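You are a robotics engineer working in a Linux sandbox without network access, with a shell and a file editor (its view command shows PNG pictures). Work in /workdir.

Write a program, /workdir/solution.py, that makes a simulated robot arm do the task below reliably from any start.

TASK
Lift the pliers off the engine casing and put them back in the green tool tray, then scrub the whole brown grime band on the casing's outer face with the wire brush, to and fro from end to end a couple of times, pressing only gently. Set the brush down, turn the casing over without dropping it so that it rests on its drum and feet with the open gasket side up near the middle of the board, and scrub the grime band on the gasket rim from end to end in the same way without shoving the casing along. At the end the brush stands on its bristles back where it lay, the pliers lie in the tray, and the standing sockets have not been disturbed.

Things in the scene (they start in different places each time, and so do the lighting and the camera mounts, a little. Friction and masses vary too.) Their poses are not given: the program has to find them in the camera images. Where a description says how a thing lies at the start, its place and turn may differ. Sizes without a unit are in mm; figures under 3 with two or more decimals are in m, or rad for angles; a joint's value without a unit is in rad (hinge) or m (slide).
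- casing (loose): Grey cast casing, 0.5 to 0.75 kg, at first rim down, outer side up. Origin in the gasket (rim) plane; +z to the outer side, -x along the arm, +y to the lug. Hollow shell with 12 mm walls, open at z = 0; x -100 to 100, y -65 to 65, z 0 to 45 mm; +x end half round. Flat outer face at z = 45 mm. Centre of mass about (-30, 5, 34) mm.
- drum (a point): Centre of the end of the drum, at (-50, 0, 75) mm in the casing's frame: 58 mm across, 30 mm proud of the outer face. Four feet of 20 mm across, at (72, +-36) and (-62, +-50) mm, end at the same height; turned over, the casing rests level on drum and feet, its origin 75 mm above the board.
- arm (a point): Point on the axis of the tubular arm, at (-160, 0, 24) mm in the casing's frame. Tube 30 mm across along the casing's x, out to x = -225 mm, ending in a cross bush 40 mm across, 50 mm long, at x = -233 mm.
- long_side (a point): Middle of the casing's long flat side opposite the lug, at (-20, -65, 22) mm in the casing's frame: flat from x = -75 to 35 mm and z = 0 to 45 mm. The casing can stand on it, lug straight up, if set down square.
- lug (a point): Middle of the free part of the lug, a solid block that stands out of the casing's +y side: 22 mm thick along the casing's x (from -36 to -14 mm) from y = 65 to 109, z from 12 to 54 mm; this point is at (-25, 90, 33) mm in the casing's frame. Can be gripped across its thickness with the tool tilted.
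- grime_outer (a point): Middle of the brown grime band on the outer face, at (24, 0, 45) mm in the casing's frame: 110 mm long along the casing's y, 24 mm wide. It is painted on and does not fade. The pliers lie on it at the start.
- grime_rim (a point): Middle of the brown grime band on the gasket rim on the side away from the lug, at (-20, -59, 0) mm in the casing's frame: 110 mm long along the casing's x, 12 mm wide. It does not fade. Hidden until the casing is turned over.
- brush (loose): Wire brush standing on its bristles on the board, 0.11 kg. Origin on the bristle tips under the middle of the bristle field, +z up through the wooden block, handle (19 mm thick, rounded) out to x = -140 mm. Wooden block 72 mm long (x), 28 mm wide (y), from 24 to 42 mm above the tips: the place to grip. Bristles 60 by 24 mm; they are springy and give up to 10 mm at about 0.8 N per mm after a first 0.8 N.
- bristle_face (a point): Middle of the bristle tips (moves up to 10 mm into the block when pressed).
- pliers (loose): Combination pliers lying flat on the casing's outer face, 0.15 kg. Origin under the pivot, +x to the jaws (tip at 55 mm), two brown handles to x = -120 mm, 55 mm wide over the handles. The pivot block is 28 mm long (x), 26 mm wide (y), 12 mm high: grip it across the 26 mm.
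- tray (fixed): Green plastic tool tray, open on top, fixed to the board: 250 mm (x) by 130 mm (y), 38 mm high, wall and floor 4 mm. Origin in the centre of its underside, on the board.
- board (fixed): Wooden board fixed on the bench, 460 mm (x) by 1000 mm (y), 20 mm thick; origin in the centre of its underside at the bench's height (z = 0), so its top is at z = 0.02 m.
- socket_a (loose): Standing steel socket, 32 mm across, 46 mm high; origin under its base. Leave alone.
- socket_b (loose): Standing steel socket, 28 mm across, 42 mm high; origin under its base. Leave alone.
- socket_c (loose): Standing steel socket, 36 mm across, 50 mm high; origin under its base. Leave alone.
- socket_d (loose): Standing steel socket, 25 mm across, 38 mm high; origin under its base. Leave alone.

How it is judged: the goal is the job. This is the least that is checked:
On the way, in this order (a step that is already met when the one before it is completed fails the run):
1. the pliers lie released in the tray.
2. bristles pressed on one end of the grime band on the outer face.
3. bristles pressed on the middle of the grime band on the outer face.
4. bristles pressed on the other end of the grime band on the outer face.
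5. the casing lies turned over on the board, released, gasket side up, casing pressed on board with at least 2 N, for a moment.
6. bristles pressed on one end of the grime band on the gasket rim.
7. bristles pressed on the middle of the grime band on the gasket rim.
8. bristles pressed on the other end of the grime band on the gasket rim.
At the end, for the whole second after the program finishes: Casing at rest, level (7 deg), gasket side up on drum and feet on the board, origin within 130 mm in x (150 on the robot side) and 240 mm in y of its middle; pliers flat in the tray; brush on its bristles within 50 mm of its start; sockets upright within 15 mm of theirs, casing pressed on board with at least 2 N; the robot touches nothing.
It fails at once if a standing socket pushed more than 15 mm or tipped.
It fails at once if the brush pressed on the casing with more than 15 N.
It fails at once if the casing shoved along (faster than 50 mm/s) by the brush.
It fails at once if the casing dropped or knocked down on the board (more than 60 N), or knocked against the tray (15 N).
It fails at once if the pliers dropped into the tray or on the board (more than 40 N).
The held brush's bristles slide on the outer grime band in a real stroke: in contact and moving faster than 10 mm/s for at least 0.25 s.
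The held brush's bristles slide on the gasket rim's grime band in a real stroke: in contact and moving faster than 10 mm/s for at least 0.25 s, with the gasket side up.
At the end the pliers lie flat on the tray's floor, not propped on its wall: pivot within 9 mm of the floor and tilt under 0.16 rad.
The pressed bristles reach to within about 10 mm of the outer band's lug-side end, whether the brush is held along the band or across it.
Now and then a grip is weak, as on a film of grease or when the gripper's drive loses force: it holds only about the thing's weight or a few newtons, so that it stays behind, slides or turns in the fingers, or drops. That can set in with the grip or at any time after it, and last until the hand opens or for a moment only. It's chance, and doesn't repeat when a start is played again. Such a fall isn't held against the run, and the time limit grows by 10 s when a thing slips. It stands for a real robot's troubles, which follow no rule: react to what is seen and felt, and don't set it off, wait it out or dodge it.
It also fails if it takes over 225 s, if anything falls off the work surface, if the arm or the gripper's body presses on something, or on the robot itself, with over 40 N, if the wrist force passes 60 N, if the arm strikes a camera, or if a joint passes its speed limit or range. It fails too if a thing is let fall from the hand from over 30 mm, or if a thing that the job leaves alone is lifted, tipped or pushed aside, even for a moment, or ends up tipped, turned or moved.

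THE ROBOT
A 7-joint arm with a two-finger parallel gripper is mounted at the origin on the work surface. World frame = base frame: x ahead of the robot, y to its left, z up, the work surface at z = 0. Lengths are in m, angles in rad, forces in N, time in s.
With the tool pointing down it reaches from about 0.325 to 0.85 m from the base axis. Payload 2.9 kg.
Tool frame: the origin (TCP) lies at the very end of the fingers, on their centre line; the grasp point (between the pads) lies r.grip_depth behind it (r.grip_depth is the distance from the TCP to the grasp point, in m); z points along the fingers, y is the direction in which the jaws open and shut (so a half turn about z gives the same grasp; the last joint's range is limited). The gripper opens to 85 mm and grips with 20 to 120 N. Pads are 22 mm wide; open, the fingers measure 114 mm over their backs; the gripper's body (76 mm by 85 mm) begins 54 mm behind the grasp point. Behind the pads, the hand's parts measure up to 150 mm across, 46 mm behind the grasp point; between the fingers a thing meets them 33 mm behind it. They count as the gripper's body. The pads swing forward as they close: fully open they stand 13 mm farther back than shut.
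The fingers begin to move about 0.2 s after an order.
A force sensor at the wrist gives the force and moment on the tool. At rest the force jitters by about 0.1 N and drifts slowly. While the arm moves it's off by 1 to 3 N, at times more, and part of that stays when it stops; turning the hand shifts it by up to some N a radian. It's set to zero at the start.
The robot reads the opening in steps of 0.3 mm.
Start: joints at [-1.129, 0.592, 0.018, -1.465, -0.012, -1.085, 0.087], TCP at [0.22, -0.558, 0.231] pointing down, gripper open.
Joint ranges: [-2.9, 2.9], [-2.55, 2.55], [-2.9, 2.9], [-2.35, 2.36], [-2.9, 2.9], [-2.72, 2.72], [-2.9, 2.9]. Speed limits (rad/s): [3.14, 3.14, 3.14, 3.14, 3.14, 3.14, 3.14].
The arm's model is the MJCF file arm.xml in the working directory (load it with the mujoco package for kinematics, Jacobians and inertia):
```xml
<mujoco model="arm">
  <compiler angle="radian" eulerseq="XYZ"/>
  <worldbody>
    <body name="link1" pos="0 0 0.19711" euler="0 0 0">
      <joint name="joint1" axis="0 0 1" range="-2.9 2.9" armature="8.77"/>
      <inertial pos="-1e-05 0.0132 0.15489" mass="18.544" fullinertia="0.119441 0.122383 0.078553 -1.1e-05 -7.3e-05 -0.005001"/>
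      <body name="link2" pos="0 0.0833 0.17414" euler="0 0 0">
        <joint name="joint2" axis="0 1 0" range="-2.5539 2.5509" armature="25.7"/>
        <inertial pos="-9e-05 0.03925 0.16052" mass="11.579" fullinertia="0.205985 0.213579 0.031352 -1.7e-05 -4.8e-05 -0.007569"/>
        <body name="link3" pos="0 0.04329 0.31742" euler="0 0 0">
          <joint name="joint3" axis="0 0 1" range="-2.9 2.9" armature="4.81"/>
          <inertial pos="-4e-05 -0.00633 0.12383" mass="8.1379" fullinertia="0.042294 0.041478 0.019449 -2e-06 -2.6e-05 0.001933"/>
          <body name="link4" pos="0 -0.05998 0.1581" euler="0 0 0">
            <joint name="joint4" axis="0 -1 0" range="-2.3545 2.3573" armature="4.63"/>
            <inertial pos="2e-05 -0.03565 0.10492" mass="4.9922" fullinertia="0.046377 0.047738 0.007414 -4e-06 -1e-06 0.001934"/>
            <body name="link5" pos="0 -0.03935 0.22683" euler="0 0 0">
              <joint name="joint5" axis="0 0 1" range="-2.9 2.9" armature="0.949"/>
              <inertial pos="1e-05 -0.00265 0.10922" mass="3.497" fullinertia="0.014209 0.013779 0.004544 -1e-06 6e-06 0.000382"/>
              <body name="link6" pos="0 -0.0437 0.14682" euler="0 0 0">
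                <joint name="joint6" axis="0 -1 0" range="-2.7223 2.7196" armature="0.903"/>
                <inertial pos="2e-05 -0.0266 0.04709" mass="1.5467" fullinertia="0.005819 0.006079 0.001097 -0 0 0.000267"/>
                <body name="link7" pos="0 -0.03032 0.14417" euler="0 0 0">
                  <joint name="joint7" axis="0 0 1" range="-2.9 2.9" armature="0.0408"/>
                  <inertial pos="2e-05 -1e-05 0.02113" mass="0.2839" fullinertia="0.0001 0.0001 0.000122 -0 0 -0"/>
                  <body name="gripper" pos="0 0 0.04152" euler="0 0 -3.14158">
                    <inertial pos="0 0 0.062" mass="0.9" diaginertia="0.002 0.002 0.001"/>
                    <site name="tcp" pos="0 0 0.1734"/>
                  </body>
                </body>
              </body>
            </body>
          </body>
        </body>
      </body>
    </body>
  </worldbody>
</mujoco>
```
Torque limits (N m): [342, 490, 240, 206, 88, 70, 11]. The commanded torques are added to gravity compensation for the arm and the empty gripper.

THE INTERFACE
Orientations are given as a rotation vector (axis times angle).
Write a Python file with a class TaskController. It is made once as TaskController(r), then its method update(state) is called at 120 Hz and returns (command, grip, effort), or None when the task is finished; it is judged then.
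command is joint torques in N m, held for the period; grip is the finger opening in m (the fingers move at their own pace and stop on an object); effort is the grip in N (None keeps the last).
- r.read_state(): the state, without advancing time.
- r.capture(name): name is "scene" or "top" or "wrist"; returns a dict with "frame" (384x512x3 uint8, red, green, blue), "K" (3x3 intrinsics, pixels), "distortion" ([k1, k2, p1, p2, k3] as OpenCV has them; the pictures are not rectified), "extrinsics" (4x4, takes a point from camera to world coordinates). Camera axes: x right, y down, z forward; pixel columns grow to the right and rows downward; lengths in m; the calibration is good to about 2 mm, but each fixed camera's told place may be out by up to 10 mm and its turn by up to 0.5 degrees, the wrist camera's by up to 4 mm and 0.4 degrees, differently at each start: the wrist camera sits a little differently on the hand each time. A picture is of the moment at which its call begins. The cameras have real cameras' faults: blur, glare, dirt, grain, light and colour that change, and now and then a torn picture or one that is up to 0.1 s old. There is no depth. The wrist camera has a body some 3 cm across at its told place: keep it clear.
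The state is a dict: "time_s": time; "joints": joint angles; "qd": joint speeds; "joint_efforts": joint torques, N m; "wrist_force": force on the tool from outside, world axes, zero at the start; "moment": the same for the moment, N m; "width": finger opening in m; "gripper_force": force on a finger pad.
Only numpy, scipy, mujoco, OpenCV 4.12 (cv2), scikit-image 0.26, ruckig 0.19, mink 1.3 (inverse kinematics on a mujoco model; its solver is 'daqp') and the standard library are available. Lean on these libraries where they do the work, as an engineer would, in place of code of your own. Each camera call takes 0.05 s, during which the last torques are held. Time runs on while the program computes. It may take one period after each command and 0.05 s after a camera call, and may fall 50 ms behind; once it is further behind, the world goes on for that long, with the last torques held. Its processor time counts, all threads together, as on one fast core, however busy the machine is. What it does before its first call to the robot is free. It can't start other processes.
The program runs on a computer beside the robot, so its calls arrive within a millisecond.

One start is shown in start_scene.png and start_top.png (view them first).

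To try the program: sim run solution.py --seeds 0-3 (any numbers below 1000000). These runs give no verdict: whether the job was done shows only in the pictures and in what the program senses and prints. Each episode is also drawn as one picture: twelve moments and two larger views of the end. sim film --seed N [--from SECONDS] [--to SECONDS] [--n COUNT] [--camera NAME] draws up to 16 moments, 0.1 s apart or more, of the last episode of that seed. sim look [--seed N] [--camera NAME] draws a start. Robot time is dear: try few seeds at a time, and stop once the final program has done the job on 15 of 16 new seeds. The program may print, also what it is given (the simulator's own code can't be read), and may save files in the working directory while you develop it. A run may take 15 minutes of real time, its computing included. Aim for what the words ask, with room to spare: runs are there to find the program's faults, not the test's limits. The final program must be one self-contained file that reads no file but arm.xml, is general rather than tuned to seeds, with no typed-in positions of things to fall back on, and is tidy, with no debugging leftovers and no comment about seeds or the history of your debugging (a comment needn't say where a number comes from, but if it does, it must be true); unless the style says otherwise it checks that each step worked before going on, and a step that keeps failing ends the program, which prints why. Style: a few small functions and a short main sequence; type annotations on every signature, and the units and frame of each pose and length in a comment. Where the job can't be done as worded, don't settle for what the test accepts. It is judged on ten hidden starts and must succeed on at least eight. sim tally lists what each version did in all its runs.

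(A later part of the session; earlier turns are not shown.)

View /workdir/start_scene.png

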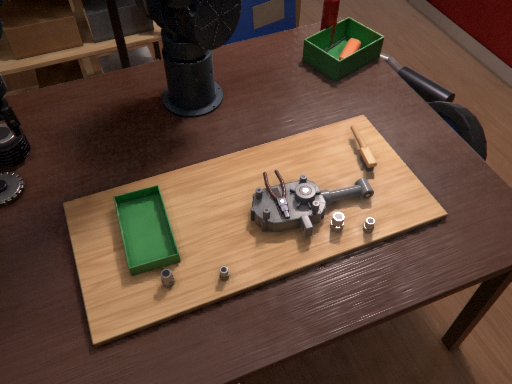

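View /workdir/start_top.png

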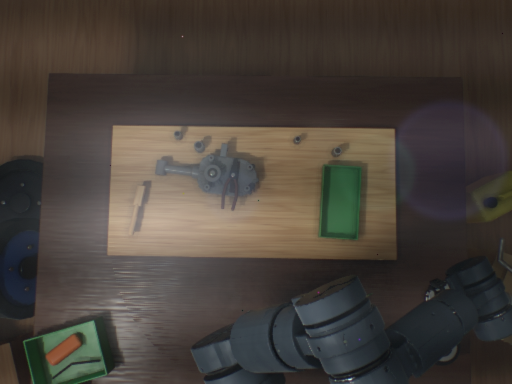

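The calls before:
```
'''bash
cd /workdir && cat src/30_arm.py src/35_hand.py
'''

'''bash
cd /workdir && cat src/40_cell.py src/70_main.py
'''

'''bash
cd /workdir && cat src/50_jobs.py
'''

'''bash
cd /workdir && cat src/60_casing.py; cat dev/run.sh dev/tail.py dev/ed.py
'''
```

```text
# ---------------------------------------------------------------- arm

class Kinematics:
    """The arm's model. Joint 3 is kept at zero, so that a tool pose has one posture."""

    def __init__(self) -> None:
        self.model = mujoco.MjModel.from_xml_path("arm.xml")
        self.model.opt.gravity[:] = 0  # the robot compensates gravity itself
        self.data = mujoco.MjData(self.model)
        self.config = mink.Configuration(self.model)
        self.reach = mink.FrameTask("tcp", "site", position_cost=1.0, orientation_cost=0.3)
        self.posture = mink.PostureTask(self.model, cost=np.eye(7)[2] * 0.1)
        self.posture.set_target(np.zeros(7))

    def forward(self, joints: Array) -> Frame:
        self.config.update(joints)
        return self.config.get_transform_frame_to_world("tcp", "site").as_matrix()

    def solve(self, poses: Array, joints: Array, margin: float = 0.025) -> Array | None:
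        """Joint angles along closely spaced poses, or None if they do not keep `margin` (rad) from the limits."""
        self.config.update(joints)
        path = [joints]
        for pose in poses[1:]:
            self.reach.set_target(mink.SE3.from_matrix(tool_frame(pose)))
            for _ in range(10):
                step = mink.solve_ik(self.config, [self.reach, self.posture], 1.0, "daqp", 1e-6, limits=[])
                self.config.integrate_inplace(step, 1.0)
                if np.abs(step).max() < 3e-3:
                    break
            else:
                return None
            angles = self.config.q
            if (np.abs(angles) > self.model.jnt_range[:, 1] - margin).any() or np.abs(angles - path[-1]).max() > 0.7:
                return None
            path.append(angles)
        return np.array(path)

    def upward(self, joints: Array) -> Array:
        """Joint motion (rad) per m of raising the tool."""
        self.config.update(joints)
        jacobian = np.zeros((6, 7))
        mujoco.mj_jacSite(self.model, self.config.data, jacobian[:3], jacobian[3:], 0)
        return np.insert(np.linalg.solve(np.delete(jacobian, 2, axis=1), UP), 2, 0)

    def dynamics(self, joints: Array, speeds: Array) -> tuple[Array, Array]:
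        """Mass matrix (kg m^2) and the torques (N m) that the speeds call for."""
        self.data.qpos[:], self.data.qvel[:] = joints, speeds
        mujoco.mj_forward(self.model, self.data)
        mass = np.zeros((7, 7))
        for row, unit in zip(mass, np.eye(7)):
            mujoco.mj_mulM(self.model, self.data, row, unit)
        return mass, self.data.qfrc_bias


class Press(NamedTuple):
    force: float  # N, upward wrist force to keep
    give: float  # m/s of climb per N of excess
    depth: float  # m, the most that the tool may sink below its path


class Arm:
    """Joint servo with friction feed-forward, and the moves made with it."""

    BANDWIDTH = np.array([18.0, 20, 25, 26, 40, 40, 50])  # rad/s
    COULOMB = np.array([23.0, 44, 15.8, 16.5, 5.8, 7, 0.81])  # N m
    VISCOUS = np.array([16.0, 12, 8, 8.8, 2, 2, 0.33])  # N m s/rad
    MAX_TORQUE = np.array([200.0, 300, 140, 120, 50, 40, 8])  # N m
    ACCEL, JOINT_SPEED, JOINT_ACCEL = 1.0, 2.0, 5.0  # m/s^2, rad/s, rad/s^2

    def __init__(self, state: dict) -> None:
        self.kin = Kinematics()
        self.state = state
        self.joints, self.speeds, self.accels = np.array(state["joints"]), np.zeros(7), np.zeros(7)
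        self.pose = tool_pose(self.kin.forward(self.joints))  # as commanded
        self.integral = np.zeros(7)  # N m
        self.motors = self.joints.copy()  # rad
        self.parked = False
        self.opening, self.effort = 0.085, 40.0  # m, N
        self.held: float | None = None  # m, the opening at which the present grip closed
        self.last_felt = self.joints  # rad, the joints when the pads last touched something
        self.wrenches: deque[Array] = deque([np.zeros(6)], maxlen=60)

    def sense(self, state: dict) -> None:
        # The joints are springy: feeding back the quick part of the link angles would make them ring,
        # so that part comes from the motors' speeds.
        self.motors += DT * (state["qd"] + self.state["qd"]) / 2
        self.motors += (1 if self.parked else 6 * DT) * (state["joints"] - self.motors)
        self.state = state
        if state["gripper_force"] > 0.3:
            self.last_felt = state["joints"]
        self.wrenches.append(np.r_[state["wrist_force"], state["moment"]])

    def wrench(self, samples: int = 6) -> Array:
        """Mean force (N) and moment (N m) on the tool over the last samples, in world axes."""
        return np.mean(list(self.wrenches)[-samples:], axis=0)

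    def holding(self) -> bool:
        return self.held is not None and self.state["width"] > 0.4 * self.held

    def firm(self) -> bool:
        """Whether the pads still press as ordered, on the part that they closed on."""
        return self.state["gripper_force"] > 0.5 * self.effort and abs(self.state["width"] - self.held) < 0.004

    def tool(self) -> Frame:
        """The tool frame as measured."""
        return self.kin.forward(self.state["joints"])

    def torques(self) -> Array:
        if self.parked:
            return np.zeros(7)
        mass, bias = self.kin.dynamics(self.state["joints"], self.speeds)
        error, root = self.joints - self.motors, np.sqrt(self.BANDWIDTH)
        spring = self.BANDWIDTH * (mass @ (self.BANDWIDTH * error))
        damper = 1.8 * root * (mass @ (root * (self.speeds - self.state["qd"])))
        sliding = np.tanh((self.speeds + DT * self.accels) / 0.002)
        self.integral += 4 * DT * spring
        friction = self.COULOMB * sliding + self.VISCOUS * self.speeds
        total = mass @ self.accels + bias + friction + spring + damper + self.integral
        return np.clip(total, -self.MAX_TORQUE, self.MAX_TORQUE)

    def wait(self, seconds: float) -> Steps:
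        for _ in range(round(seconds / DT)):
            yield

    def park(self) -> Steps:
        """Leave the arm to its joints' friction, which holds it however long the program computes."""
        yield from self.wait(0.15)
        self.parked = True
        self.integral[:] = 0
        yield

    def follow(self, poses: Array, speed: float, stop: Callable[[], bool] | None = None,
               press: Press | None = None) -> Steps:
        """Move along poses at up to `speed` (m/s), giving way upward to keep `press`. True if `stop` ended it."""
        path = self.kin.solve(poses, self.joints)
        if path is None:
            raise Setback(f"the arm cannot reach {np.round(poses[-1], 2)}")
        knots = np.linspace(0, 1, len(path))
        curve = CubicSpline(knots, path)
        length = np.linalg.norm(np.diff(poses[:, :3], axis=0), axis=1).max() / knots[1] + 1e-4
        sweep = np.abs(curve(knots, 1)).max() + 1e-4
        clock, now, after = ruckig.Ruckig(1, DT), ruckig.InputParameter(1), ruckig.OutputParameter(1)
        now.target_position, now.max_velocity = [1.0], [min(speed / length, self.JOINT_SPEED / sweep)]
        accel = min(self.ACCEL / length, self.JOINT_ACCEL / sweep)
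        now.max_acceleration, now.max_jerk = [accel], [6 * accel]
        self.parked = stopped = False
        result, raised = ruckig.Result.Working, 0.0
        while result == ruckig.Result.Working:
            if stop and not stopped and stop():
                stopped = True
                now.control_interface = ruckig.ControlInterface.Velocity
                now.max_acceleration, now.max_jerk = [2 * accel], [60 * accel]
            result = clock.update(now, after)
            after.pass_to_input(now)
            at, rate, gain = after.new_position[0], after.new_velocity[0], after.new_acceleration[0]
            self.joints, self.speeds = curve(at), curve(at, 1) * rate
            self.accels = curve(at, 1) * gain + curve(at, 2) * rate**2
            if press:
                climb = max(press.give * (self.wrench(2)[2] - press.force), (-press.depth - raised) / DT)
                raised += climb * DT
                upward = self.kin.upward(self.joints)
                self.joints, self.speeds = self.joints + raised * upward, self.speeds + climb * upward
            yield
        self.speeds, self.accels = np.zeros(7), np.zeros(7)
        self.pose = CubicSpline(knots, poses)(at) + raised * UP
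        return stopped

    def move(self, goal: Pose, speed: float = 0.45, stop: Callable[[], bool] | None = None) -> Steps:
        return (yield from self.follow(line(self.pose, goal), speed, stop))


# ---------------------------------------------------------------- handling

OPEN = 0.085  # m, widest opening of the fingers
APPROACH = 0.06  # m, the straight run along the fingers into a grasp


def backed(pose: Pose, distance: float) -> Pose:
    """The pose `distance` (m) back along the fingers."""
    return np.r_[apply(tool_frame(pose), (0, 0, -distance)), pose[3:]]


def at_height(pose: Pose, height: float) -> Pose:
    return np.r_[pose[:2], height, pose[3:]]


def handiest(frames: Sequence[Frame], near: Pose) -> Pose:
    """Of equally good tool frames, the one that needs least turning and spares the last joint."""
    def cost(pose: Pose) -> float:
        twist = abs(pose[3] - neutral_yaw(pose))
        return abs(pose[3] - near[3]) + 0.5 * twist + 100 * max(twist - 2.3, 0)
    return min(map(tool_pose, frames), key=cost)


def from_above(where: Frame, point: Sequence[float]) -> list[Frame]:
    """Both tool frames that point down a thing's z axis, jaws along its y, with the TCP at its `point` (m)."""
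    return [where @ frame(point, yaw, roll=np.pi) for yaw in (0, np.pi)]


def jolt(arm: Arm, limit: float) -> Callable[[], bool]:
    """A test for the wrist force growing by more than `limit` (N) from now."""
    limit += np.linalg.norm(arm.wrench()[:3])
    return lambda: bool(np.linalg.norm(arm.wrench(4)[:3]) > limit)


def travel(arm: Arm, goal: Pose, height: float) -> Steps:
    """Move the empty hand to goal, going sideways only with the TCP above the world `height` (m)."""
    for pose in (at_height(arm.pose, max(arm.pose[2], height)), at_height(goal, max(goal[2], height)), goal):
        if np.abs(pose - arm.pose).max() > 1e-3:
            yield from arm.move(pose)


def fingers(arm: Arm, opening: float) -> Steps:
    """Order an opening (m) and wait for the fingers to stop."""
    arm.opening = opening
    yield from arm.wait(0.25)
    for _ in range(20):
        before = arm.state["width"]
        yield from arm.wait(0.1)
        if abs(arm.state["width"] - before) < 5e-4:
            return


def clamp(arm: Arm, size: float, effort: float) -> Steps:
    """Close softly on something `size` (m) thick, then build up to `effort` (N): a step would jolt the wrist."""
    arm.effort = 20.0
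    yield from fingers(arm, 0.0)
    if abs(arm.state["width"] - size) > 0.004:
        raise Setback(f"the fingers closed to {arm.state['width'] * 1000:.0f} mm, not {size * 1000:.0f} mm")
    arm.held = arm.state["width"]
    while arm.effort < effort:
        arm.effort = min(arm.effort + 200 * DT, effort)
        yield
    if not arm.firm():
        raise Setback("the grip is weak")


def grasp(arm: Arm, pose: Pose, size: float, effort: float, height: float, spare: float = 0.024) -> Steps:
    """Travel above `height` (m), come in along the fingers, opened `spare` (m) wider than `size`, and clamp."""
    arm.opening = size + spare
    yield from travel(arm, backed(pose, APPROACH), height)
    if (yield from arm.move(pose, 0.05, jolt(arm, 5.0))):
        raise Setback("the fingers met something on their way in")
    yield from clamp(arm, size, effort)


def carry(arm: Arm, poses: Array, speed: float, stop: Callable[[], bool], press: Press | None = None) -> Steps:
    """Move what is held along poses at up to `speed` (m/s). True if `stop` ended it."""
    stopped = yield from arm.follow(poses, speed, lambda: stop() or not arm.holding(), press)
    if not arm.holding():
        raise Setback("it slipped out of the fingers")
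    return stopped


def steady_force(arm: Arm) -> Steps:
    """The upward wrist force (N) once the arm has come to rest."""
    yield from arm.wait(0.3)
    return arm.wrench(20)[2]


def lower(arm: Arm, floor: float, force: float, speed: float = 0.012) -> Steps:
    """Go down, at most to the TCP height `floor` (m), until the upward wrist force is `force` (N). True if it is."""
    return (yield from arm.move(at_height(arm.pose, floor), speed, lambda: arm.wrench(3)[2] > force))


def release(arm: Arm) -> Steps:
    """Let go and draw back along the fingers."""
    arm.held = None
    if 0.005 < arm.state["width"] and arm.opening == 0:
        yield from fingers(arm, min(arm.state["width"] + 0.022, OPEN))
    yield from arm.move(backed(arm.pose, APPROACH + 0.02), 0.25)
    arm.opening = OPEN
```

```text
# ---------------------------------------------------------------- looking

QUARTER = np.pi / 2
CASING_RESTS = (0, QUARTER, QUARTER + 0.165, np.pi)  # rad about its x: rim down, lug up, leaning on a foot, rim up
CASING_MIDDLE = np.array([-0.06, 0.0, 0.035])  # m, casing frame: the point it is turned about


class Cell:
    """The robot and what it knows of the scene; each thing is a Frame."""

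    def __init__(self, robot: Any) -> None:
        self.robot, self.arm = robot, Arm(robot.read_state())
        self.mounts = {camera: np.eye(4) for camera in CAMERA_DOUBT}
        self.wrist_camera = np.linalg.inv(self.arm.tool()) @ robot.capture("wrist")["extrinsics"]  # tool frame
        self.board = self.tray = self.casing = self.pliers = self.brush = self.brush_home = None
        self.sockets: list[Frame] = []
        self.scrubbed: set[str] = set()

    def things(self, *shapes: Shape) -> list[tuple[Shape, Frame]]:
        known = [(TRAY, self.tray), (CASING, self.casing), (PLIERS, self.pliers), (BRUSH, self.brush)]
        known += [(SOCKET, socket) for socket in self.sockets]
        return [(shape, where) for shape, where in known if shape in shapes and where is not None]

    def cloud(self, *shapes: Shape) -> Array:
        return np.concatenate([apply(where, shape.cloud) for shape, where in self.things(*shapes)])

    def clear_height(self) -> float:
        """World height (m) above which the fingertips pass over everything."""
        return float(self.cloud(CASING, PLIERS, BRUSH)[:, 2].max() + 0.03) if self.casing is not None else 0.2

    def on_board(self) -> Array:
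        return over(BOARD, self.board, MAP, -0.01)


def snap(cell: Cell, camera: str = "wrist") -> Steps:
    if not cell.arm.parked:
        yield from cell.arm.park()
    shots = [cell.robot.capture(camera) for _ in range(3)]
    return View(camera, shots, cell.mounts, cell.arm.state["width"] > 0.08)


def look_at(cell: Cell, target: Array, yaw: float, distance: float, aside: float = 0.0) -> Steps:
    """A wrist view of a world point from `distance` (m); `aside` = +-1 slants it 33 degrees along the jaws."""
    arm = cell.arm
    arm.opening = OPEN
    for share in (1.0, 0.7, 0.4, 0.0):
        pose = np.array([0, 0, 0, yaw, 0, 0.18 * aside * share])
        ray = distance * np.array([-0.42 * aside * share, -0.2, 1])
        pose[:3] = target - apply(tool_frame(pose) @ cell.wrist_camera, ray)
        pose[:2] *= np.clip(np.hypot(*pose[:2]), 0.36, 0.8) / np.hypot(*pose[:2])
        pose[2] = max(pose[2], cell.clear_height())
        pose[3] = within_twist(pose)
        if arm.kin.solve(line(arm.pose, pose), arm.joints) is not None:
            break
    yield from travel(arm, pose, cell.clear_height())
    return (yield from snap(cell))


def nearest_yaw(cell: Cell, target: Array, yaw: float) -> float:
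    """`yaw` or its opposite, whichever is handier over a world point (m)."""
    return handiest(from_above(frame(target, yaw), (0, 0, 0)), cell.arm.pose)[3]


def overview(cell: Cell) -> Steps:
    """Three wrist views that cover the board."""
    views = []
    for offset in np.array([-0.28, 0, 0.28]) * (1 if cell.arm.pose[1] < 0 else -1):
        views.append((yield from look_at(cell, cell.board[:3, 3] + (0.04, offset, BOARD_Z), 0.0, 0.61)))
    return views


def trusted(shape: Shape, found: Sighting, least: float = 0.18) -> Frame:
    if found.score < least:
        raise Setback(f"the {shape.name} cannot be made out in the pictures")
    return found.where


def away_from(points: Array, distance: float) -> Array:
    """The map cells farther than `distance` (m) from all of the world points, seen from above."""
    return clearance_map(points) > distance


def cells(points: Array) -> tuple[Array, Array]:
    index = np.clip(np.rint((points[..., :2] - MAP[0, 0, :2]) / CELL).astype(int), 0, np.array(MAP.shape[:2]) - 1)
    return index[..., 0], index[..., 1]


def clearance_map(points: Array) -> Array:
    """Level distance (m) from each map cell to the nearest of the world points."""
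    free = np.ones(MAP.shape[:2], np.uint8)
    free[cells(points)] = 0
    return cv2.distanceTransform(free, cv2.DIST_L2, 5) * CELL


def register(cell: Cell, fixed: list[View], wrist: list[View]) -> None:
    """Place the board by the wrist camera, then correct the fixed cameras so that they agree."""
    cell.board = trusted(BOARD, fit(BOARD, cell.board, wrist, 0.015))
    fit(BOARD, cell.board, fixed, freedom=0 * FREE, cameras=("top", "scene"))


def survey(cell: Cell) -> Steps:
    """Find everything. Two close views of the casing, half a turn apart, calibrate the wrist camera."""
    fixed = [(yield from snap(cell, "top")), (yield from snap(cell, "scene"))]
    cell.board = search(BOARD, [np.eye(4)], fixed, np.ones(MAP.shape[:2], bool), 1).where
    wide = yield from overview(cell)
    register(cell, fixed, wide)
    cell.casing = trusted(CASING, search(CASING, [CASING.resting()], fixed + wide, cell.on_board(), 3))
    middle = apply(cell.casing, CASING_MIDDLE)
    yaw = nearest_yaw(cell, middle, heading(cell.casing) + QUARTER)
    close = [(yield from look_at(cell, middle, yaw, 0.32)),
             (yield from look_at(cell, middle, yaw - np.pi * np.sign(yaw - neutral_yaw(middle)), 0.32))]
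    cell.casing = trusted(CASING, fit(CASING, cell.casing, close + wide, 0.005, cameras=("wrist",)))
    register(cell, fixed, wide)
    views = fixed + wide + close
    cell.tray = trusted(TRAY, search(TRAY, [TRAY.resting()], views, cell.on_board(), 1))
    on_casing = over(CASING, cell.casing, MAP, 0)
    rough = trusted(PLIERS, search(PLIERS, [PLIERS.resting(floor=BOARD_Z + 0.045)], views, on_casing))
    cell.pliers = fit(PLIERS, rough, close, 0.002, rounds=2).where
    area = cell.on_board() & away_from(cell.cloud(CASING, TRAY), 0.02)
    sockets = [fit(SOCKET, guess, views, 0.003, rounds=1)
               for guess in islice(candidates(SOCKET, SOCKET.resting(), views, area, 1), 6)]
    cell.sockets = [found.where for rank, found in enumerate(sockets) if rank < 4 or found.score > 0.17]
    yield from seek_brush(cell, views, area)


def seek_brush(cell: Cell, views: list[View], area: Array) -> Steps:
    """Take a close look at the likeliest places in the map cells `area` until the brush is plainly at one."""
    for view in views:
        view.single_out_brush(cell.board, cell.things(CASING, TRAY, PLIERS, SOCKET))
    places, sightings = [], []
    for _ in range(3):
        places.append(search(BRUSH, [BRUSH.resting()], views, area, 5))
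        area = area & away_from(apply(places[-1].where, BRUSH.cloud), 0.08)
    for place in sorted(places, key=lambda found: -found.evidence):
        cell.brush = place.where
        sightings.append((yield from sight_brush(cell, False, views)))
        if sightings[-1].score > 0.26:
            break
    cell.brush = cell.brush_home = trusted(BRUSH, best(sightings))


def find_casing(cell: Cell) -> Steps:
    """Find the casing again, whichever way up it lies; look twice if it is not where it should be."""
    for _ in range(2):
        middle = apply(cell.casing, CASING_MIDDLE)
        yaw = nearest_yaw(cell, middle, heading(cell.casing) + QUARTER)
        views = [(yield from look_at(cell, middle, yaw, 0.34)), (yield from snap(cell, "scene"))]
        found = fit(CASING, cell.casing, views, 0.004)
        if found.score < 0.33:
            rough = search(CASING, [CASING.resting(roll) for roll in CASING_RESTS], views, cell.on_board(), 4)
            found = best([found, fit(CASING, rough.where, views, 0.004)])
        cell.casing = found.where
        if np.linalg.norm(apply(cell.casing, CASING_MIDDLE) - middle) < 0.04:
            break
    trusted(CASING, found, 0.22)


def look_around(cell: Cell, thing: Frame, slants: Sequence[float]) -> Steps:
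    """Wrist views of the pliers or the brush, slanted across their length, and one from the scene camera."""
    middle = apply(thing, (-0.045, 0, 0.02))
    yaw = nearest_yaw(cell, middle, heading(thing))
    near_side = np.copysign(1, -apply(np.linalg.inv(frame(middle, yaw)), cell.arm.pose[:3])[1])
    views = []
    for slant in slants:
        views.append((yield from look_at(cell, middle, yaw, 0.37 - 0.06 * abs(slant), near_side * slant)))
    return views + [(yield from snap(cell, "scene"))]


def around(cell: Cell, thing: Frame, distance: float) -> Array:
    """The map cells on the board within `distance` (m) of a thing's origin."""
    return ~away_from(thing[None, :3, 3], distance) & cell.on_board()


def displacement(shape: Shape, before: Frame, after: Frame) -> float:
    """The farthest (m) that any corner of a thing has moved, seen from above."""
    return float(np.hypot(*(apply(after, shape.corners) - apply(before, shape.corners)).T[:2]).max())


def propped(shape: Shape, views: list[View], area: Array) -> Sighting:
    """The best fit of a thing that may lie tilted on top of others."""
    guesses = [next(candidates(shape, shape.resting(floor=BOARD_Z + height), views, area, 36))
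               for height in (0.01, 0.035, 0.06)]
    middle = shape.corners.mean(axis=0)
    rough = best(fit(shape, guess @ frame(middle, pitch=pitch) @ frame(-middle), views, 0.01, FREE)
                 for guess, pitch in product(guesses, (-0.35, 0, 0.35)))
    return fit(shape, rough.where, views, 0.005, FREE)


def fallen(shape: Shape, rests: list[Frame], views: list[View], area: Array) -> Sighting:
    """The best fit of a thing that lies in one of `rests` or, if the pictures clearly say so, tilted."""
    flat = fit(shape, search(shape, rests, views, area, 4 if shape is BRUSH else 2).where, views, 0.003)
    if shape is BRUSH and flat.score > 0.33:
        return flat
    tilted = best([propped(shape, views, area), fit(shape, flat.where, views, 0.008, FREE, rounds=4)])
    return tilted if tilted.evidence > 1.2 * flat.evidence else flat


def find_pliers(cell: Cell) -> Steps:
    """Find the pliers near where they left the hand."""
    rests = [PLIERS.resting(floor=BOARD_Z + height) for height in (0, 0.004, 0.045)]
    for _ in range(2):
        views, before = (yield from look_around(cell, cell.pliers, (0.6, -0.6))), cell.pliers
        cell.pliers = trusted(PLIERS, fallen(PLIERS, rests, views, around(cell, before, 0.2)))
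        if displacement(PLIERS, before, cell.pliers) < 0.06:
            return


def sight_brush(cell: Cell, dropped: bool, earlier: Sequence[View] = ()) -> Steps:
    """A Sighting of the brush near where it should be, from above and from both sides, where its bristles show."""
    rests = [BRUSH.resting(roll) for roll in (0, QUARTER, -QUARTER, np.pi)]
    rests += [BRUSH.resting(floor=apply(cell.casing, [(0, 0, 0), (0, 0, 0.045)])[:, 2].max())]
    for _ in range(2):
        views, before = (yield from look_around(cell, cell.brush, (1, 0, -1))), cell.brush
        for view in views:
            view.single_out_brush(cell.board, cell.things(CASING, TRAY, PLIERS, SOCKET))
        if dropped:
            rough = fallen(BRUSH, rests, views, around(cell, before, 0.15)).where
        else:
            rough = search(BRUSH, rests[:1], [*views, *earlier], around(cell, before, 0.15), 8).where
        found = best(fit(BRUSH, rough @ frame(yaw=yaw), [*views, *earlier], 0.004) for yaw in (0, -0.1, 0.1, np.pi))
        cell.brush = found.where
        if displacement(BRUSH, before, cell.brush) < 0.05:
            break
    return found


# ---------------------------------------------------------------- main sequence

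TRIES = 4


def free_hand(cell: Cell) -> Steps:
    """After a setback: set down whatever is still held, right below, and draw back."""
    arm = cell.arm
    if arm.holding():
        yield from arm.move(at_height(arm.pose, BOARD_Z + 0.001), 0.02, lambda: arm.wrench(3)[2] > 1.2 or not arm.holding())
    if arm.opening < OPEN:
        yield from release(arm)


def insist(cell: Cell, name: str, step: Callable[[bool], Steps]) -> Steps:
    """Run a step, which is told whether it is being tried again. True if it worked."""
    for attempt in range(TRIES):
        try:
            yield from free_hand(cell)
            yield from step(attempt > 0)
            print(f"{cell.arm.state['time_s']:5.1f} s  {name}: done")
            return True
        except Setback as setback:
            print(f"{cell.arm.state['time_s']:5.1f} s  {name}: {setback}")
    print(f"giving up: could not {name} in {TRIES} tries")
    return False


def job(cell: Cell) -> Steps:
    steps = {"find the things": lambda again: survey(cell),
             "put the pliers in the tray": lambda again: stow_pliers(cell, again),
             "scrub the outer face": lambda again: brush_band(cell, OUTER_BAND, again),
             "turn the casing over": lambda again: turn_casing(cell),
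             "scrub the gasket rim": lambda again: brush_band(cell, RIM_BAND, again),
             "see that the casing still lies right": lambda again: turn_casing(cell)}
    for name, step in steps.items():
        if not (yield from insist(cell, name, step)):
            return


class TaskController:
    def __init__(self, r: Any) -> None:
        self.cell = Cell(r)
        self.steps = job(self.cell)

    def update(self, state: dict) -> tuple[Array, float, float] | None:
        arm = self.cell.arm
        arm.sense(state)
        try:
            next(self.steps)
        except StopIteration:
            return None
        return arm.torques(), arm.opening, arm.effort
```

```text
# ---------------------------------------------------------------- pliers and brush

PLIERS_GRIP, PLIERS_SIZE, PLIERS_EFFORT = (0.0, 0.0, 0.001), 0.026, 30.0  # TCP in the pliers' frame (m), m, N
BRUSH_GRIP, BRUSH_SIZE, BRUSH_EFFORT = (-0.012, 0.0, 0.02), 0.028, 45.0  # TCP in the brush's frame (m), m, N
HANDLE_GRIPS = [((x, 0.0, 0.02), 0.019) for x in (-0.06, -0.085, -0.11)]  # TCP in the brush's frame (m), m
HANDLE = 0.125  # m, from the grip to the end of either tool's handle
PRESS = 4.0  # N, of the bristles on the casing
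STROKE, STROKE_SPEED, ROUND_TRIPS = 0.048, 0.045, 2  # m each way from the band's middle, m/s


class Band(NamedTuple):
    name: str
    where: Frame  # in the casing's frame: at the band's middle, x along it, z out of the surface


OUTER_BAND = Band("outer face", frame((0.024, 0, 0.045), QUARTER))
RIM_BAND = Band("gasket rim", frame((-0.02, -0.059, 0), roll=np.pi))


def in_hand(arm: Arm, hold: Frame) -> Frame:
    """Frame of the held thing, `hold` being the tool's frame in the thing's."""
    return tool_frame(arm.pose) @ np.linalg.inv(hold)


def left_at(arm: Arm, hold: Frame) -> Frame:
    """Frame on the board below where the thing was last felt in the fingers."""
    where = arm.kin.forward(arm.last_felt) @ np.linalg.inv(hold)
    return frame((*where[:2, 3], BOARD_Z), heading(where))


def ferry(arm: Arm, goal: Pose, height: float) -> Steps:
    """Lift what is held to the TCP `height` (m) and take it to above goal."""
    jolted, start = jolt(arm, 8.0), arm.pose[2]
    height = max(height, start + 0.033)  # the fingers are then clear of a thing that stayed behind
    if (yield from carry(arm, line(arm.pose, at_height(arm.pose, height)), 0.25,
                         lambda: jolted() or (not arm.firm() and arm.tool()[2, 3] < start + 0.03))):
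        raise Setback("it did not come up firmly")
    if (yield from carry(arm, line(arm.pose, at_height(goal, height)), 0.25, jolt(arm, 8.0))):
        raise Setback("it met something on the way")


def droop(expected: Frame, views: list[View]) -> float:
    """How far (rad) the handles of the held pliers are seen to have swung down in the fingers."""
    pads = np.array([0, 0, 0.006])
    fits = [fit(PLIERS, expected @ frame(pads, pitch=-angle) @ frame(-pads), views, 0.008, PITCHING, rounds=2, about=pads)
            for angle in np.arange(0, 1.6, 0.2)]
    return float(np.arcsin(best(fits).where[2, 0])) if best(fits).evidence > 1.3 * fits[0].evidence else 0.0


def set_down(arm: Arm, hold: Frame, goal: Pose, speed: float, angle: float = 0.0) -> Steps:
    """From above goal, lower the held tool until it rests. Drooping by `angle` (rad), it is pivoted on its end."""
    resting = (yield from steady_force(arm)) + 2.2
    if angle > 0.2:
        ahead = np.r_[in_hand(arm, hold)[:2, 0], 0, 0, 0, 0]
        lean = np.clip(angle - 0.8, 0, 0.55)
        goal = goal + np.array([0, 0, 0, 0, np.sign(hold[0, 0]) * lean, 0]) + 0.012 * lean * UP
        arc = np.array([goal + HANDLE * ((np.cos(a) - 1) * ahead + np.sin(a) * UP)
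                        for a in np.linspace(angle - lean, 0.06, 10)])
        yield from carry(arm, line(arm.pose, at_height(arc[0], max(arm.pose[2], arc[0, 2]))), 0.1, jolt(arm, 4.0))
        yield from carry(arm, line(arm.pose, arc[0]), 0.025, jolt(arm, 3.0))
        yield from carry(arm, arc + np.linspace(arm.pose - arc[0], 0, 10), 0.025, jolt(arm, 12.0))
    else:
        yield from carry(arm, line(arm.pose, goal + 0.012 * UP), speed, jolt(arm, 3.5))
    yield from lower(arm, goal[2] + 0.003, resting + 4, 0.015)
    yield from lower(arm, goal[2] - 0.005, resting)
    yield from release(arm)


def pliers_stowed(cell: Cell) -> bool:
    local = apply(np.linalg.inv(cell.tray) @ cell.pliers, PLIERS.corners)
    return bool((np.abs(local) < (0.125, 0.065, 0.026)).all())


def stow_pliers(cell: Cell, again: bool) -> Steps:
    arm = cell.arm
    if again:
        yield from find_pliers(cell)
        if pliers_stowed(cell):
            return
    grips = from_above(cell.pliers, PLIERS_GRIP)
    grip = handiest(grips, tool_pose(grips[1]))  # if possible, with the handles under the wrist camera
    hold = np.linalg.inv(cell.pliers) @ tool_frame(grip)
    goal = handiest([cell.tray @ frame(yaw=yaw) @ frame((0.0325, 0, 0.004)) @ hold for yaw in (0, np.pi)], grip)
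    yield from grasp(arm, grip, PLIERS_SIZE, PLIERS_EFFORT, cell.clear_height(), 0.014 if again else 0.02)
    try:
        yield from ferry(arm, goal, cell.clear_height() + HANDLE - 0.025)  # clear of everything even if they droop
        views = [(yield from snap(cell)), (yield from snap(cell, "scene"))]
        yield from set_down(arm, hold, goal, 0.1, droop(in_hand(arm, hold), views))
    finally:
        cell.pliers = left_at(arm, hold)
    view = yield from look_at(cell, cell.tray[:3, 3], goal[3], 0.34)
    cell.pliers = trusted(PLIERS, fit(PLIERS, tool_frame(goal) @ np.linalg.inv(hold), [view], 0.003), 0.14)
    if not pliers_stowed(cell):
        raise Setback("the pliers do not lie flat in the tray")


def regrip_brush(cell: Cell, hold: Frame, middle: Pose) -> Steps:
    """Grip the brush afresh on the band, first drawing it toward the `middle` if it would overbalance."""
    arm = cell.arm
    ahead = np.r_[in_hand(arm, hold)[:2, 0], 0, 0, 0, 0]
    if (overhang := (middle - arm.pose) @ ahead - 0.025) > 0:
        yield from arm.move(arm.pose + overhang * ahead, STROKE_SPEED)
    arm.held = None
    yield from fingers(arm, BRUSH_SIZE + 0.018)
    yield from arm.move(at_height(arm.pose, middle[2]))
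    view = yield from snap(cell)
    view.single_out_brush(cell.board, cell.things(CASING, TRAY, SOCKET))
    fits = [fit(BRUSH, in_hand(arm, hold) @ frame((slid, 0, 0)), [view], 0.006, SLIDING) for slid in (0, -0.012, 0.012)]
    seen = trusted(BRUSH, max(fits, key=lambda found: found.score))
    yield from arm.move(np.r_[(seen @ hold)[:3, 3], arm.pose[3:]])
    yield from clamp(arm, BRUSH_SIZE, BRUSH_EFFORT)


def scrub(cell: Cell, band: Band, hold: Frame) -> Steps:
    """Stroke a band from end to end with the held brush. Only strokes that kept their pressure count."""
    arm, surface = cell.arm, cell.casing @ band.where
    middle = handiest([surface @ frame(yaw=yaw) @ hold for yaw in (0, np.pi)], arm.pose)
    reach = np.r_[STROKE * surface[:3, 0], 0, 0, 0]
    yield from ferry(arm, middle - reach, cell.clear_height() + 0.005)
    yield from carry(arm, line(arm.pose, middle - reach + 0.01 * UP), 0.035, jolt(arm, 3.0))
    press, floor = Press((yield from steady_force(arm)) + PRESS, 0.001, 0.0015), middle[2] - 0.006
    firm = yield from lower(arm, floor, press.force)
    if arm.pose[2] > middle[2] + 0.004:
        return  # the brush hangs askew: it has to be put down and taken up again

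    def slipping() -> bool:
        return not arm.firm() or arm.wrench(18)[2] < press.force - 1.3 or np.linalg.norm(arm.wrench()[:3]) > 9

    stops, slips = deque([1, -1] * ROUND_TRIPS + [0]), 0  # places along the band, in units of STROKE
    while stops:
        if not firm:
            if (slips := slips + 1) > 3:
                raise Setback("the brush keeps slipping")
            print(f"{arm.state['time_s']:5.1f} s  the brush slipped; gripping it afresh")
            yield from regrip_brush(cell, hold, middle)
            yield from lower(arm, floor, press.force)
            if stops[0]:
                stops.appendleft(-stops[0])
        yield from arm.wait(0.15)
        stroke = line(arm.pose, at_height(middle + stops[0] * reach, arm.pose[2]))
        if firm := not (yield from carry(arm, stroke, STROKE_SPEED, slipping, press)) and arm.pose[2] > floor:
            stops.popleft()
    cell.scrubbed.add(band.name)


def brush_grip(cell: Cell) -> tuple[Pose, float]:
    """Grip pose and thickness (m): on the block or, if the brush has fallen where that is hemmed in, the handle."""
    grips = [(handiest(from_above(cell.brush, point), cell.arm.pose), size)
             for point, size in [(BRUSH_GRIP, BRUSH_SIZE), *HANDLE_GRIPS]]
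    if displacement(BRUSH, cell.brush_home, cell.brush) < 0.03:
        return grips[0]
    obstacles = cKDTree(cell.cloud(CASING, TRAY, SOCKET))
    return max(grips, key=lambda grip: min(obstacles.query(apply(tool_frame(grip[0]), HAND.cloud))[0].min(), 0.008))


def brush_band(cell: Cell, band: Band, again: bool) -> Steps:
    """Take up the brush, scrub the band unless that is done, and stand the brush where it was at the start."""
    arm = cell.arm
    if again:
        yield from find_casing(cell)
        cell.brush = trusted(BRUSH, (yield from sight_brush(cell, dropped=True)))
    if cell.brush[2, 2] < 0.6:
        raise Setback("the brush has fallen over")
    grip, size = brush_grip(cell)
    hold = np.linalg.inv(cell.brush) @ tool_frame(grip)
    home = tool_pose(cell.brush_home @ hold)
    home[3] = within_twist(home)
    yield from grasp(arm, grip, size, BRUSH_EFFORT, cell.clear_height())
    cell.brush = None
    try:
        if band.name not in cell.scrubbed and size == BRUSH_SIZE:
            yield from scrub(cell, band, hold)
        yield from ferry(arm, home, cell.clear_height() + 0.005)
        yield from set_down(arm, hold, home, 0.045)
    finally:
        cell.brush = left_at(arm, hold)
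    cell.brush = trusted(BRUSH, (yield from sight_brush(cell, dropped=False)))
    if np.linalg.norm(cell.brush[:3, 3] - cell.brush_home[:3, 3]) > 0.03:
        raise Setback("the brush is not back in its place")
    if band.name not in cell.scrubbed:
        raise Setback("the brush had to be put down for a better grip")
```

```text
# ---------------------------------------------------------------- turning the casing
# The casing is held by its lug and rolled on the board in two quarter turns, so that the board bears most of
# its weight and a weak grip merely acts as a hinge. It is lifted only to bring it to where there is room.
# A stance is (x, y, yaw, roll, lift): the world place of CASING_MIDDLE (m), the casing's heading and its roll
# about its x axis (rad; 0 rim down, pi/2 lug up, pi rim up), and its lowest point's height over the board (m).

LUG = np.array([-0.025, 0.09, 0.033])  # m, casing frame
LUG_SIZE, LUG_EFFORT = 0.022, 120.0  # m, N
CARRIED = 2.0  # N of the casing's weight that the hand bears while rolling it
END_ZONE = np.array([0.105, 0.2])  # m, how far in x and y its origin may end from the board's middle
ROLLS = np.linspace(0, 3.7, 149)  # rad
ROLLED = np.cumsum([apply(CASING.resting(roll, 0), CASING_MIDDLE)[2] for roll in ROLLS]) * ROLLS[1]  # m travelled


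def casing_frame(stance: Array) -> Frame:
    x, y, yaw, roll, lift = stance
    rest = CASING.resting(roll, BOARD_Z + lift)
    return frame((x, y, 0), yaw) @ frame(apply(rest, CASING_MIDDLE) * (-1, -1, 0)) @ rest


def stance_of(casing: Frame) -> Array:
    """Stance of a casing that touches the board."""
    roll = wrap(np.arctan2(casing[2, 1], casing[2, 2]) - QUARTER) + QUARTER
    return np.r_[apply(casing, CASING_MIDDLE)[:2], heading(casing), roll, 0]


def rolled(stance: Array, roll: float, traction: float = 1.0) -> Array:
    """The stance after rolling on to `roll` (rad). With `traction` under 1 it skids and needs less room."""
    way = traction * (np.interp(roll, ROLLS, ROLLED) - np.interp(stance[3], ROLLS, ROLLED))
    return np.r_[stance[:2] + way * np.array([np.sin(stance[2]), -np.cos(stance[2])]), stance[2], roll, 0]


def rolling(stance: Array, roll: float, traction: float) -> Array:
    angles = np.linspace(stance[3], roll, 4 + int(abs(roll - stance[3]) / 0.07))
    return np.array([rolled(stance, angle, traction) for angle in angles])


def shifting(stance: Array, site: Array, lift: float) -> Array:
    return np.linspace(np.r_[stance[:4], lift], np.r_[site, stance[3], lift], 20)


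def next_rest(stance: Array) -> float:
    return QUARTER * (round(stance[3] / QUARTER) + 1)


def tool_path(stances: Array, hold: Frame) -> Array:
    return np.array([tool_pose(casing_frame(stance) @ hold) for stance in stances])


def footprint(stances: Iterable[Array], points: Array = CASING.cloud) -> Array:
    """Ground covered by casing points (m) in any of the stances, as x + iy (m)."""
    points = np.concatenate([apply(casing_frame(stance), points) for stance in stances])
    return np.unique((points[:, 0] + 1j * points[:, 1]).round(2))


def placed(ground: Array, sites: Array) -> Array:
    """World xy (m) of a footprint taken at the origin and moved to each site (x, y, yaw)."""
    points = sites[..., :1] + 1j * sites[..., 1:2] + ground * np.exp(1j * sites[..., 2:3])
    return np.stack([points.real, points.imag], axis=-1)


def site_merits(cell: Cell, sites: Array, roll: float, traction: float, clearance: Array) -> Array:
    """How well the casing could be rolled over from each site; mostly its room to spare (m)."""
    stances = rolling(np.array([0, 0, 0, roll, 0]), np.pi, traction)[::-6]
    body = np.abs(placed(footprint(stances, CASING.parts[0]), sites) - cell.board[:2, 3]).max(axis=1)
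    end = np.abs(placed(footprint(stances[:1], np.zeros((1, 3))), sites)[:, 0] - cell.board[:2, 3])
    askew = np.abs(np.sin(sites[:, 2] - np.arctan2(sites[:, 1], sites[:, 0])))  # the wrist tilts best sideways
    fair = (end < END_ZONE - 0.012).all(axis=1) & (body < (0.215, 0.48)).all(axis=1) & (askew < 0.75)
    space = np.full(len(sites), -9.0)
    ground = footprint([*stances, np.array([0, 0, 0, roll, 0])])
    space[fair] = clearance[cells(placed(ground, sites[fair]))].min(axis=1)
    return (np.minimum(space, 0.06) + 4 * np.minimum(space - 0.03, 0) - 0.03 * askew**2 - 0.08 * np.hypot(*end.T)
            - 0.05 * (1 - traction))


def turning_sites(cell: Cell, start: Array) -> Iterator[tuple[Array, float, float]]:
    """Sites (x, y, yaw) to roll from, best first, each with its traction and the lift (m) to get there."""
    clearance, middle = clearance_map(cell.cloud(TRAY, SOCKET, BRUSH)), cell.board[:2, 3]
    sites = np.array([start[:3], *product(middle[0] + np.arange(-0.14, 0.141, 0.02),
                                          middle[1] + np.arange(-0.24, 0.241, 0.03),
                                          start[2] + np.radians(np.arange(-180, 181, 15)))])
    tractions = (1.0, 0.6, 0.2)
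    merits = np.array([site_merits(cell, sites, start[3], traction, clearance) for traction in tractions])
    merit = merits.max(axis=0) - 0.05 * np.hypot(*(sites[:, :2] - start[:2]).T) - 0.006 * np.abs(sites[:, 2] - start[2])
    merit[0] += 0.03 if start[3] < 1 else 0.06
    short = np.argsort(-merit)[:200]
    ground = footprint([np.array([0, 0, 0, start[3], 0])])
    way = clearance[cells(placed(ground, np.linspace(start[:3], sites[short], 24)))].min(axis=-1)
    tight = (way[1:].min(axis=0) < np.clip(way[0], 0.012, 0.022)) & (short != 0)
    offered: list[Array] = []
    for index in np.argsort(0.04 * tight - merit[short]):
        site = sites[short[index]]
        if merit[short[index]] > -1 and all(np.abs((site - other) / (0.03, 0.05, 0.2)).max() > 1 for other in offered):
            offered.append(site)
            yield site, tractions[merits[:, short[index]].argmax()], 0.07 if tight[index] else 0.01


def lug_hold(cell: Cell, stances: Array, tilts: Sequence[float]) -> Frame | None:
    """The tool's frame in the casing's with which the hand can take the lug through the stances, if any.

    `tilts` (degrees from the vertical at first) are tried in order, first with the camera facing the casing.
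    """
    obstacles, roll = cKDTree(cell.cloud(TRAY, SOCKET, BRUSH)), next_rest(stances[0]) - QUARTER
    for side, tilt in product((-1, 1) if roll == 0 else (1, -1), tilts):
        hold = frame(LUG, roll=-roll - np.radians(tilt)) @ frame((0, 0, 0.003 - cell.robot.grip_depth),
                                                                 side * QUARTER, roll=np.pi)
        poses = tool_path(np.r_[[stances[0] * (1, 1, 1, 1, 0)], stances[::2], [stances[-1] * (1, 1, 1, 1, 0)]], hold)
        hand = np.concatenate([apply(tool_frame(pose), HAND.cloud) for pose in poses])
        if obstacles.query(hand, distance_upper_bound=0.02)[0].min() > 0.014:
            poses = np.r_[line(cell.arm.pose, backed(poses[0], APPROACH)), poses, [backed(poses[-1], APPROACH + 0.03)]]
            if cell.arm.kin.solve(poses, cell.arm.joints, 0.06) is not None:
                return hold
    return None


def rolling_hold(cell: Cell, stance: Array, traction: float) -> Frame | None:
    """The hold for the next quarter turn, if this and any later one can be made."""
    stances = rolling(stance, next_rest(stance), traction)
    hold = lug_hold(cell, stances, (45, 35, 55, 25, 65))
    if hold is None or (stances[-1, 3] < 3 and rolling_hold(cell, stances[-1], traction) is None):
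        return None
    return hold


def held_stance(expected: Frame, views: list[View]) -> Array:
    """The stance in which the held casing is seen to touch the board; it may have turned in the fingers."""
    def on_its_edge(guess: Frame, slack: float) -> Sighting:
        guess = casing_frame(stance_of(guess))
        edge = CASING.corners[apply(guess, CASING.corners)[:, 2].argmin()]
        return fit(CASING, guess, views, slack, ROLLING, rounds=2, about=np.r_[LUG[0], edge[1:]])

    guesses = [expected @ frame(LUG, roll=slip) @ frame(-LUG) for slip in np.linspace(-0.6, 0.6, 13)]
    guesses.sort(key=lambda guess: abs(apply(guess, CASING.corners)[:, 2].min() - BOARD_Z))
    rough = best([on_its_edge(expected, 0.002), *(on_its_edge(guess, 0.007) for guess in guesses[:8])])
    return stance_of(trusted(CASING, on_its_edge(rough.where, 0.003)))


def settled_stance(cell: Cell, hold: Frame, roll: float) -> Steps:
    """The held casing's stance; its roll is given as exactly `roll` (rad) if it is near enough to let go."""
    expected = in_hand(cell.arm, hold)
    excess = cell.arm.pose[2] - (CASING.resting(roll) @ hold)[2, 3]
    if roll != QUARTER and excess < 0.003:  # with the lug this low it lies flat
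        return np.r_[stance_of(expected)[:3], roll, 0]
    stance = held_stance(expected, [(yield from snap(cell)), (yield from snap(cell, "scene"))])
    least, most = {0: (-1, 0.025), QUARTER: (-0.05, 0.08), np.pi: (-0.025, 1)}[roll]
    return np.r_[stance[:3], roll, 0] if least < stance[3] - roll < most else stance


def roll_casing(cell: Cell, hold: Frame, roll: float, traction: float, press: Press) -> Steps:
    """Roll the held casing on the board until it is seen to rest square at `roll` (rad), and let it go."""
    arm = cell.arm
    stance = stance_of(in_hand(arm, hold))
    for _ in range(4):
        gap = roll - stance[3]
        for goal, speed in ((roll - np.clip(gap, -0.1, 0.1), 0.065), (roll, 0.014)):
            if abs(goal - stance[3]) > 0.005:
                stances = rolling(stance, goal, traction)
                poses, stance = tool_path(stances, hold), stances[-1]
                if (yield from carry(arm, poses + arm.pose - poses[0], speed, jolt(arm, 14.0), press)):
                    break
        stance = yield from settled_stance(cell, hold, roll)
        if stance[3] == roll:
            yield from release(arm)
            return
        hold = np.linalg.inv(casing_frame(stance)) @ tool_frame(arm.pose)
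    raise Setback("the casing does not come to rest square")


def move_casing(cell: Cell, stances: Array, hold: Frame, traction: float) -> Steps:
    """Take the casing by its lug through the stances of a shift or of a quarter turn."""
    arm, poses = cell.arm, tool_path(stances, hold)
    empty = yield from steady_force(arm)
    yield from grasp(arm, tool_pose(cell.casing @ hold), LUG_SIZE, LUG_EFFORT, cell.clear_height())
    cell.casing = casing_frame(stances[len(stances) // 2])  # where to look first, should it slip
    if stances[0, 4]:
        floor = poses[-1] - stances[0, 4] * UP
        for path in (line(arm.pose, poses[0]), poses):
            if (yield from carry(arm, path, 0.12, jolt(arm, 8.0))):
                raise Setback("the casing met something")
        yield from lower(arm, floor[2] + 0.01, empty - 1.0, 0.025)
        yield from lower(arm, floor[2] - 0.003, empty - 1.0, 0.008)
    yield from roll_casing(cell, hold, QUARTER * round(stances[-1, 3] / QUARTER), traction,
                           Press(empty - CARRIED, 0.0005, 0.003))
    cell.casing = casing_frame(stances[-1] * (1, 1, 1, 1, 0))


def plan_casing(cell: Cell) -> tuple[Array, Frame, float]:
    """Stances, hold and traction for the next quarter turn, or for a shift to where it can be made."""
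    start = stance_of(cell.casing)
    for site, traction, lift in islice(turning_sites(cell, start), 12):
        turn = rolling_hold(cell, np.r_[site, start[3:]], traction) if start[3] < 3 else None
        if np.allclose(site, start[:3]):
            if turn is not None:
                return rolling(start, next_rest(start), traction), turn, traction
        elif turn is not None or start[3] > 3:
            stances = shifting(start, site, lift)
            if (hold := lug_hold(cell, stances, np.array([10, 0, 25, -9]) * (1 if start[3] < 3 else -1))) is not None:
                return stances, hold, 1.0
    raise Setback("there is no room to take the casing by its lug")


def casing_turned(cell: Cell) -> bool:
    return bool(cell.casing[2, 2] < -0.99 and (np.abs(cell.casing[:2, 3] - cell.board[:2, 3]) < END_ZONE).all())


def turn_casing(cell: Cell) -> Steps:
    for _ in range(7):
        yield from find_casing(cell)
        if casing_turned(cell):
            return
        yield from move_casing(cell, *plan_casing(cell))
    raise Setback("the casing does not come to lie rim up")


cd /workdir; cat src/*.py > solution.py; cat solution.py dev/tail.py $2 > dev/devsol.py
sim run dev/devsol.py --seeds $1 > dev/last.txt; cat dev/last.txt >> dev/all.txt
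awk '/^seed [0-9]+:/{s=$2+0} /KEY/{print "mv data/r_"$2".pkl data/r"s".pkl"}' dev/last.txt | sh
grep -v -e KEY -e printed: dev/last.txt | sed 's/(forces smoothed.*limit)//'


# ---- development logging
import pickle as _pk, traceback as _tb
np.set_printoptions(precision=4, suppress=True, linewidth=200)
_Base, _View, _trusted = TaskController, View.__init__, trusted
_pics, _log, _found = [], [], []
def _vi(self, camera, shots, mounts, hand_open=True):
    _View(self, camera, shots, mounts, hand_open)
    a, b, c = (s["frame"] for s in shots)
    s = dict(shots[1], frame=np.maximum(np.minimum(a, b), np.minimum(np.maximum(a, b), c)), extrinsics=self.told)
    _pics.append((camera, [s] * 3, hand_open, _log[-1]['time_s'] if _log else 0))
View.__init__ = _vi
def trusted(shape, found, *a):
    w = found.where
    _found.append((shape.name, w, found.score, len(_pics)))
    if shape is not BOARD: print('    seen', shape.name, round(found.score, 2), np.r_[w[:3, 3] * 1e3, np.degrees(Rotation.from_matrix(w[:3, :3]).as_euler('ZYX'))].round(1), 'pic', len(_pics))
    return _trusted(shape, found, *a)
_plan, _droop = plan_casing, droop
def plan_casing(cell):
    s, h, t = _plan(cell); print('    plan', s[0].round(3), s[-1].round(3), 'traction', t, 'tool z', h[:3, 2].round(2), 'x', h[:3, 0].round(2)); return s, h, t
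def droop(*a):
    d = _droop(*a)
    if d: print('    DROOP', round(d, 2))
    return d
class TaskController(_Base):
    def update(self, st):
        try: out = super().update(st)
        except Exception: _tb.print_exc(); print(_tb.format_exc()); out = None
        a = self.cell.arm
        _log.append(dict(st, qr=a.joints, effort=a.effort, held=a.held or 0))
        wk = bool(a.held) and st['gripper_force'] < 0.5 * a.effort
        if wk != getattr(self, 'wk', False): print('    WEAK' if wk else '    weak over', round(st['time_s'], 2), round(st['width'], 4))
        self.wk = wk
        if out is None:
            k = int(abs(_pics[0][1][0]['extrinsics'][0, 3]) * 1e6); print('KEY', k)
            _pk.dump((_log, _pics, _found, {k: v for k, v in vars(self.cell).items() if k not in ('robot', 'arm')}), open(f'data/r_{k}.pkl', 'wb'))
        return out
def ed(f,*pairs):
    s=open(f).read()
    for a,b in zip(pairs[::2],pairs[1::2]):
        assert a in s,('missing',f,a)
        s=s.replace(a,b)
    open(f,'w').write(s)
def cut(f,a,b=None):
    s=open(f).read();i=s.index(a);return s[i:s.index(b,i) if b else None]
```

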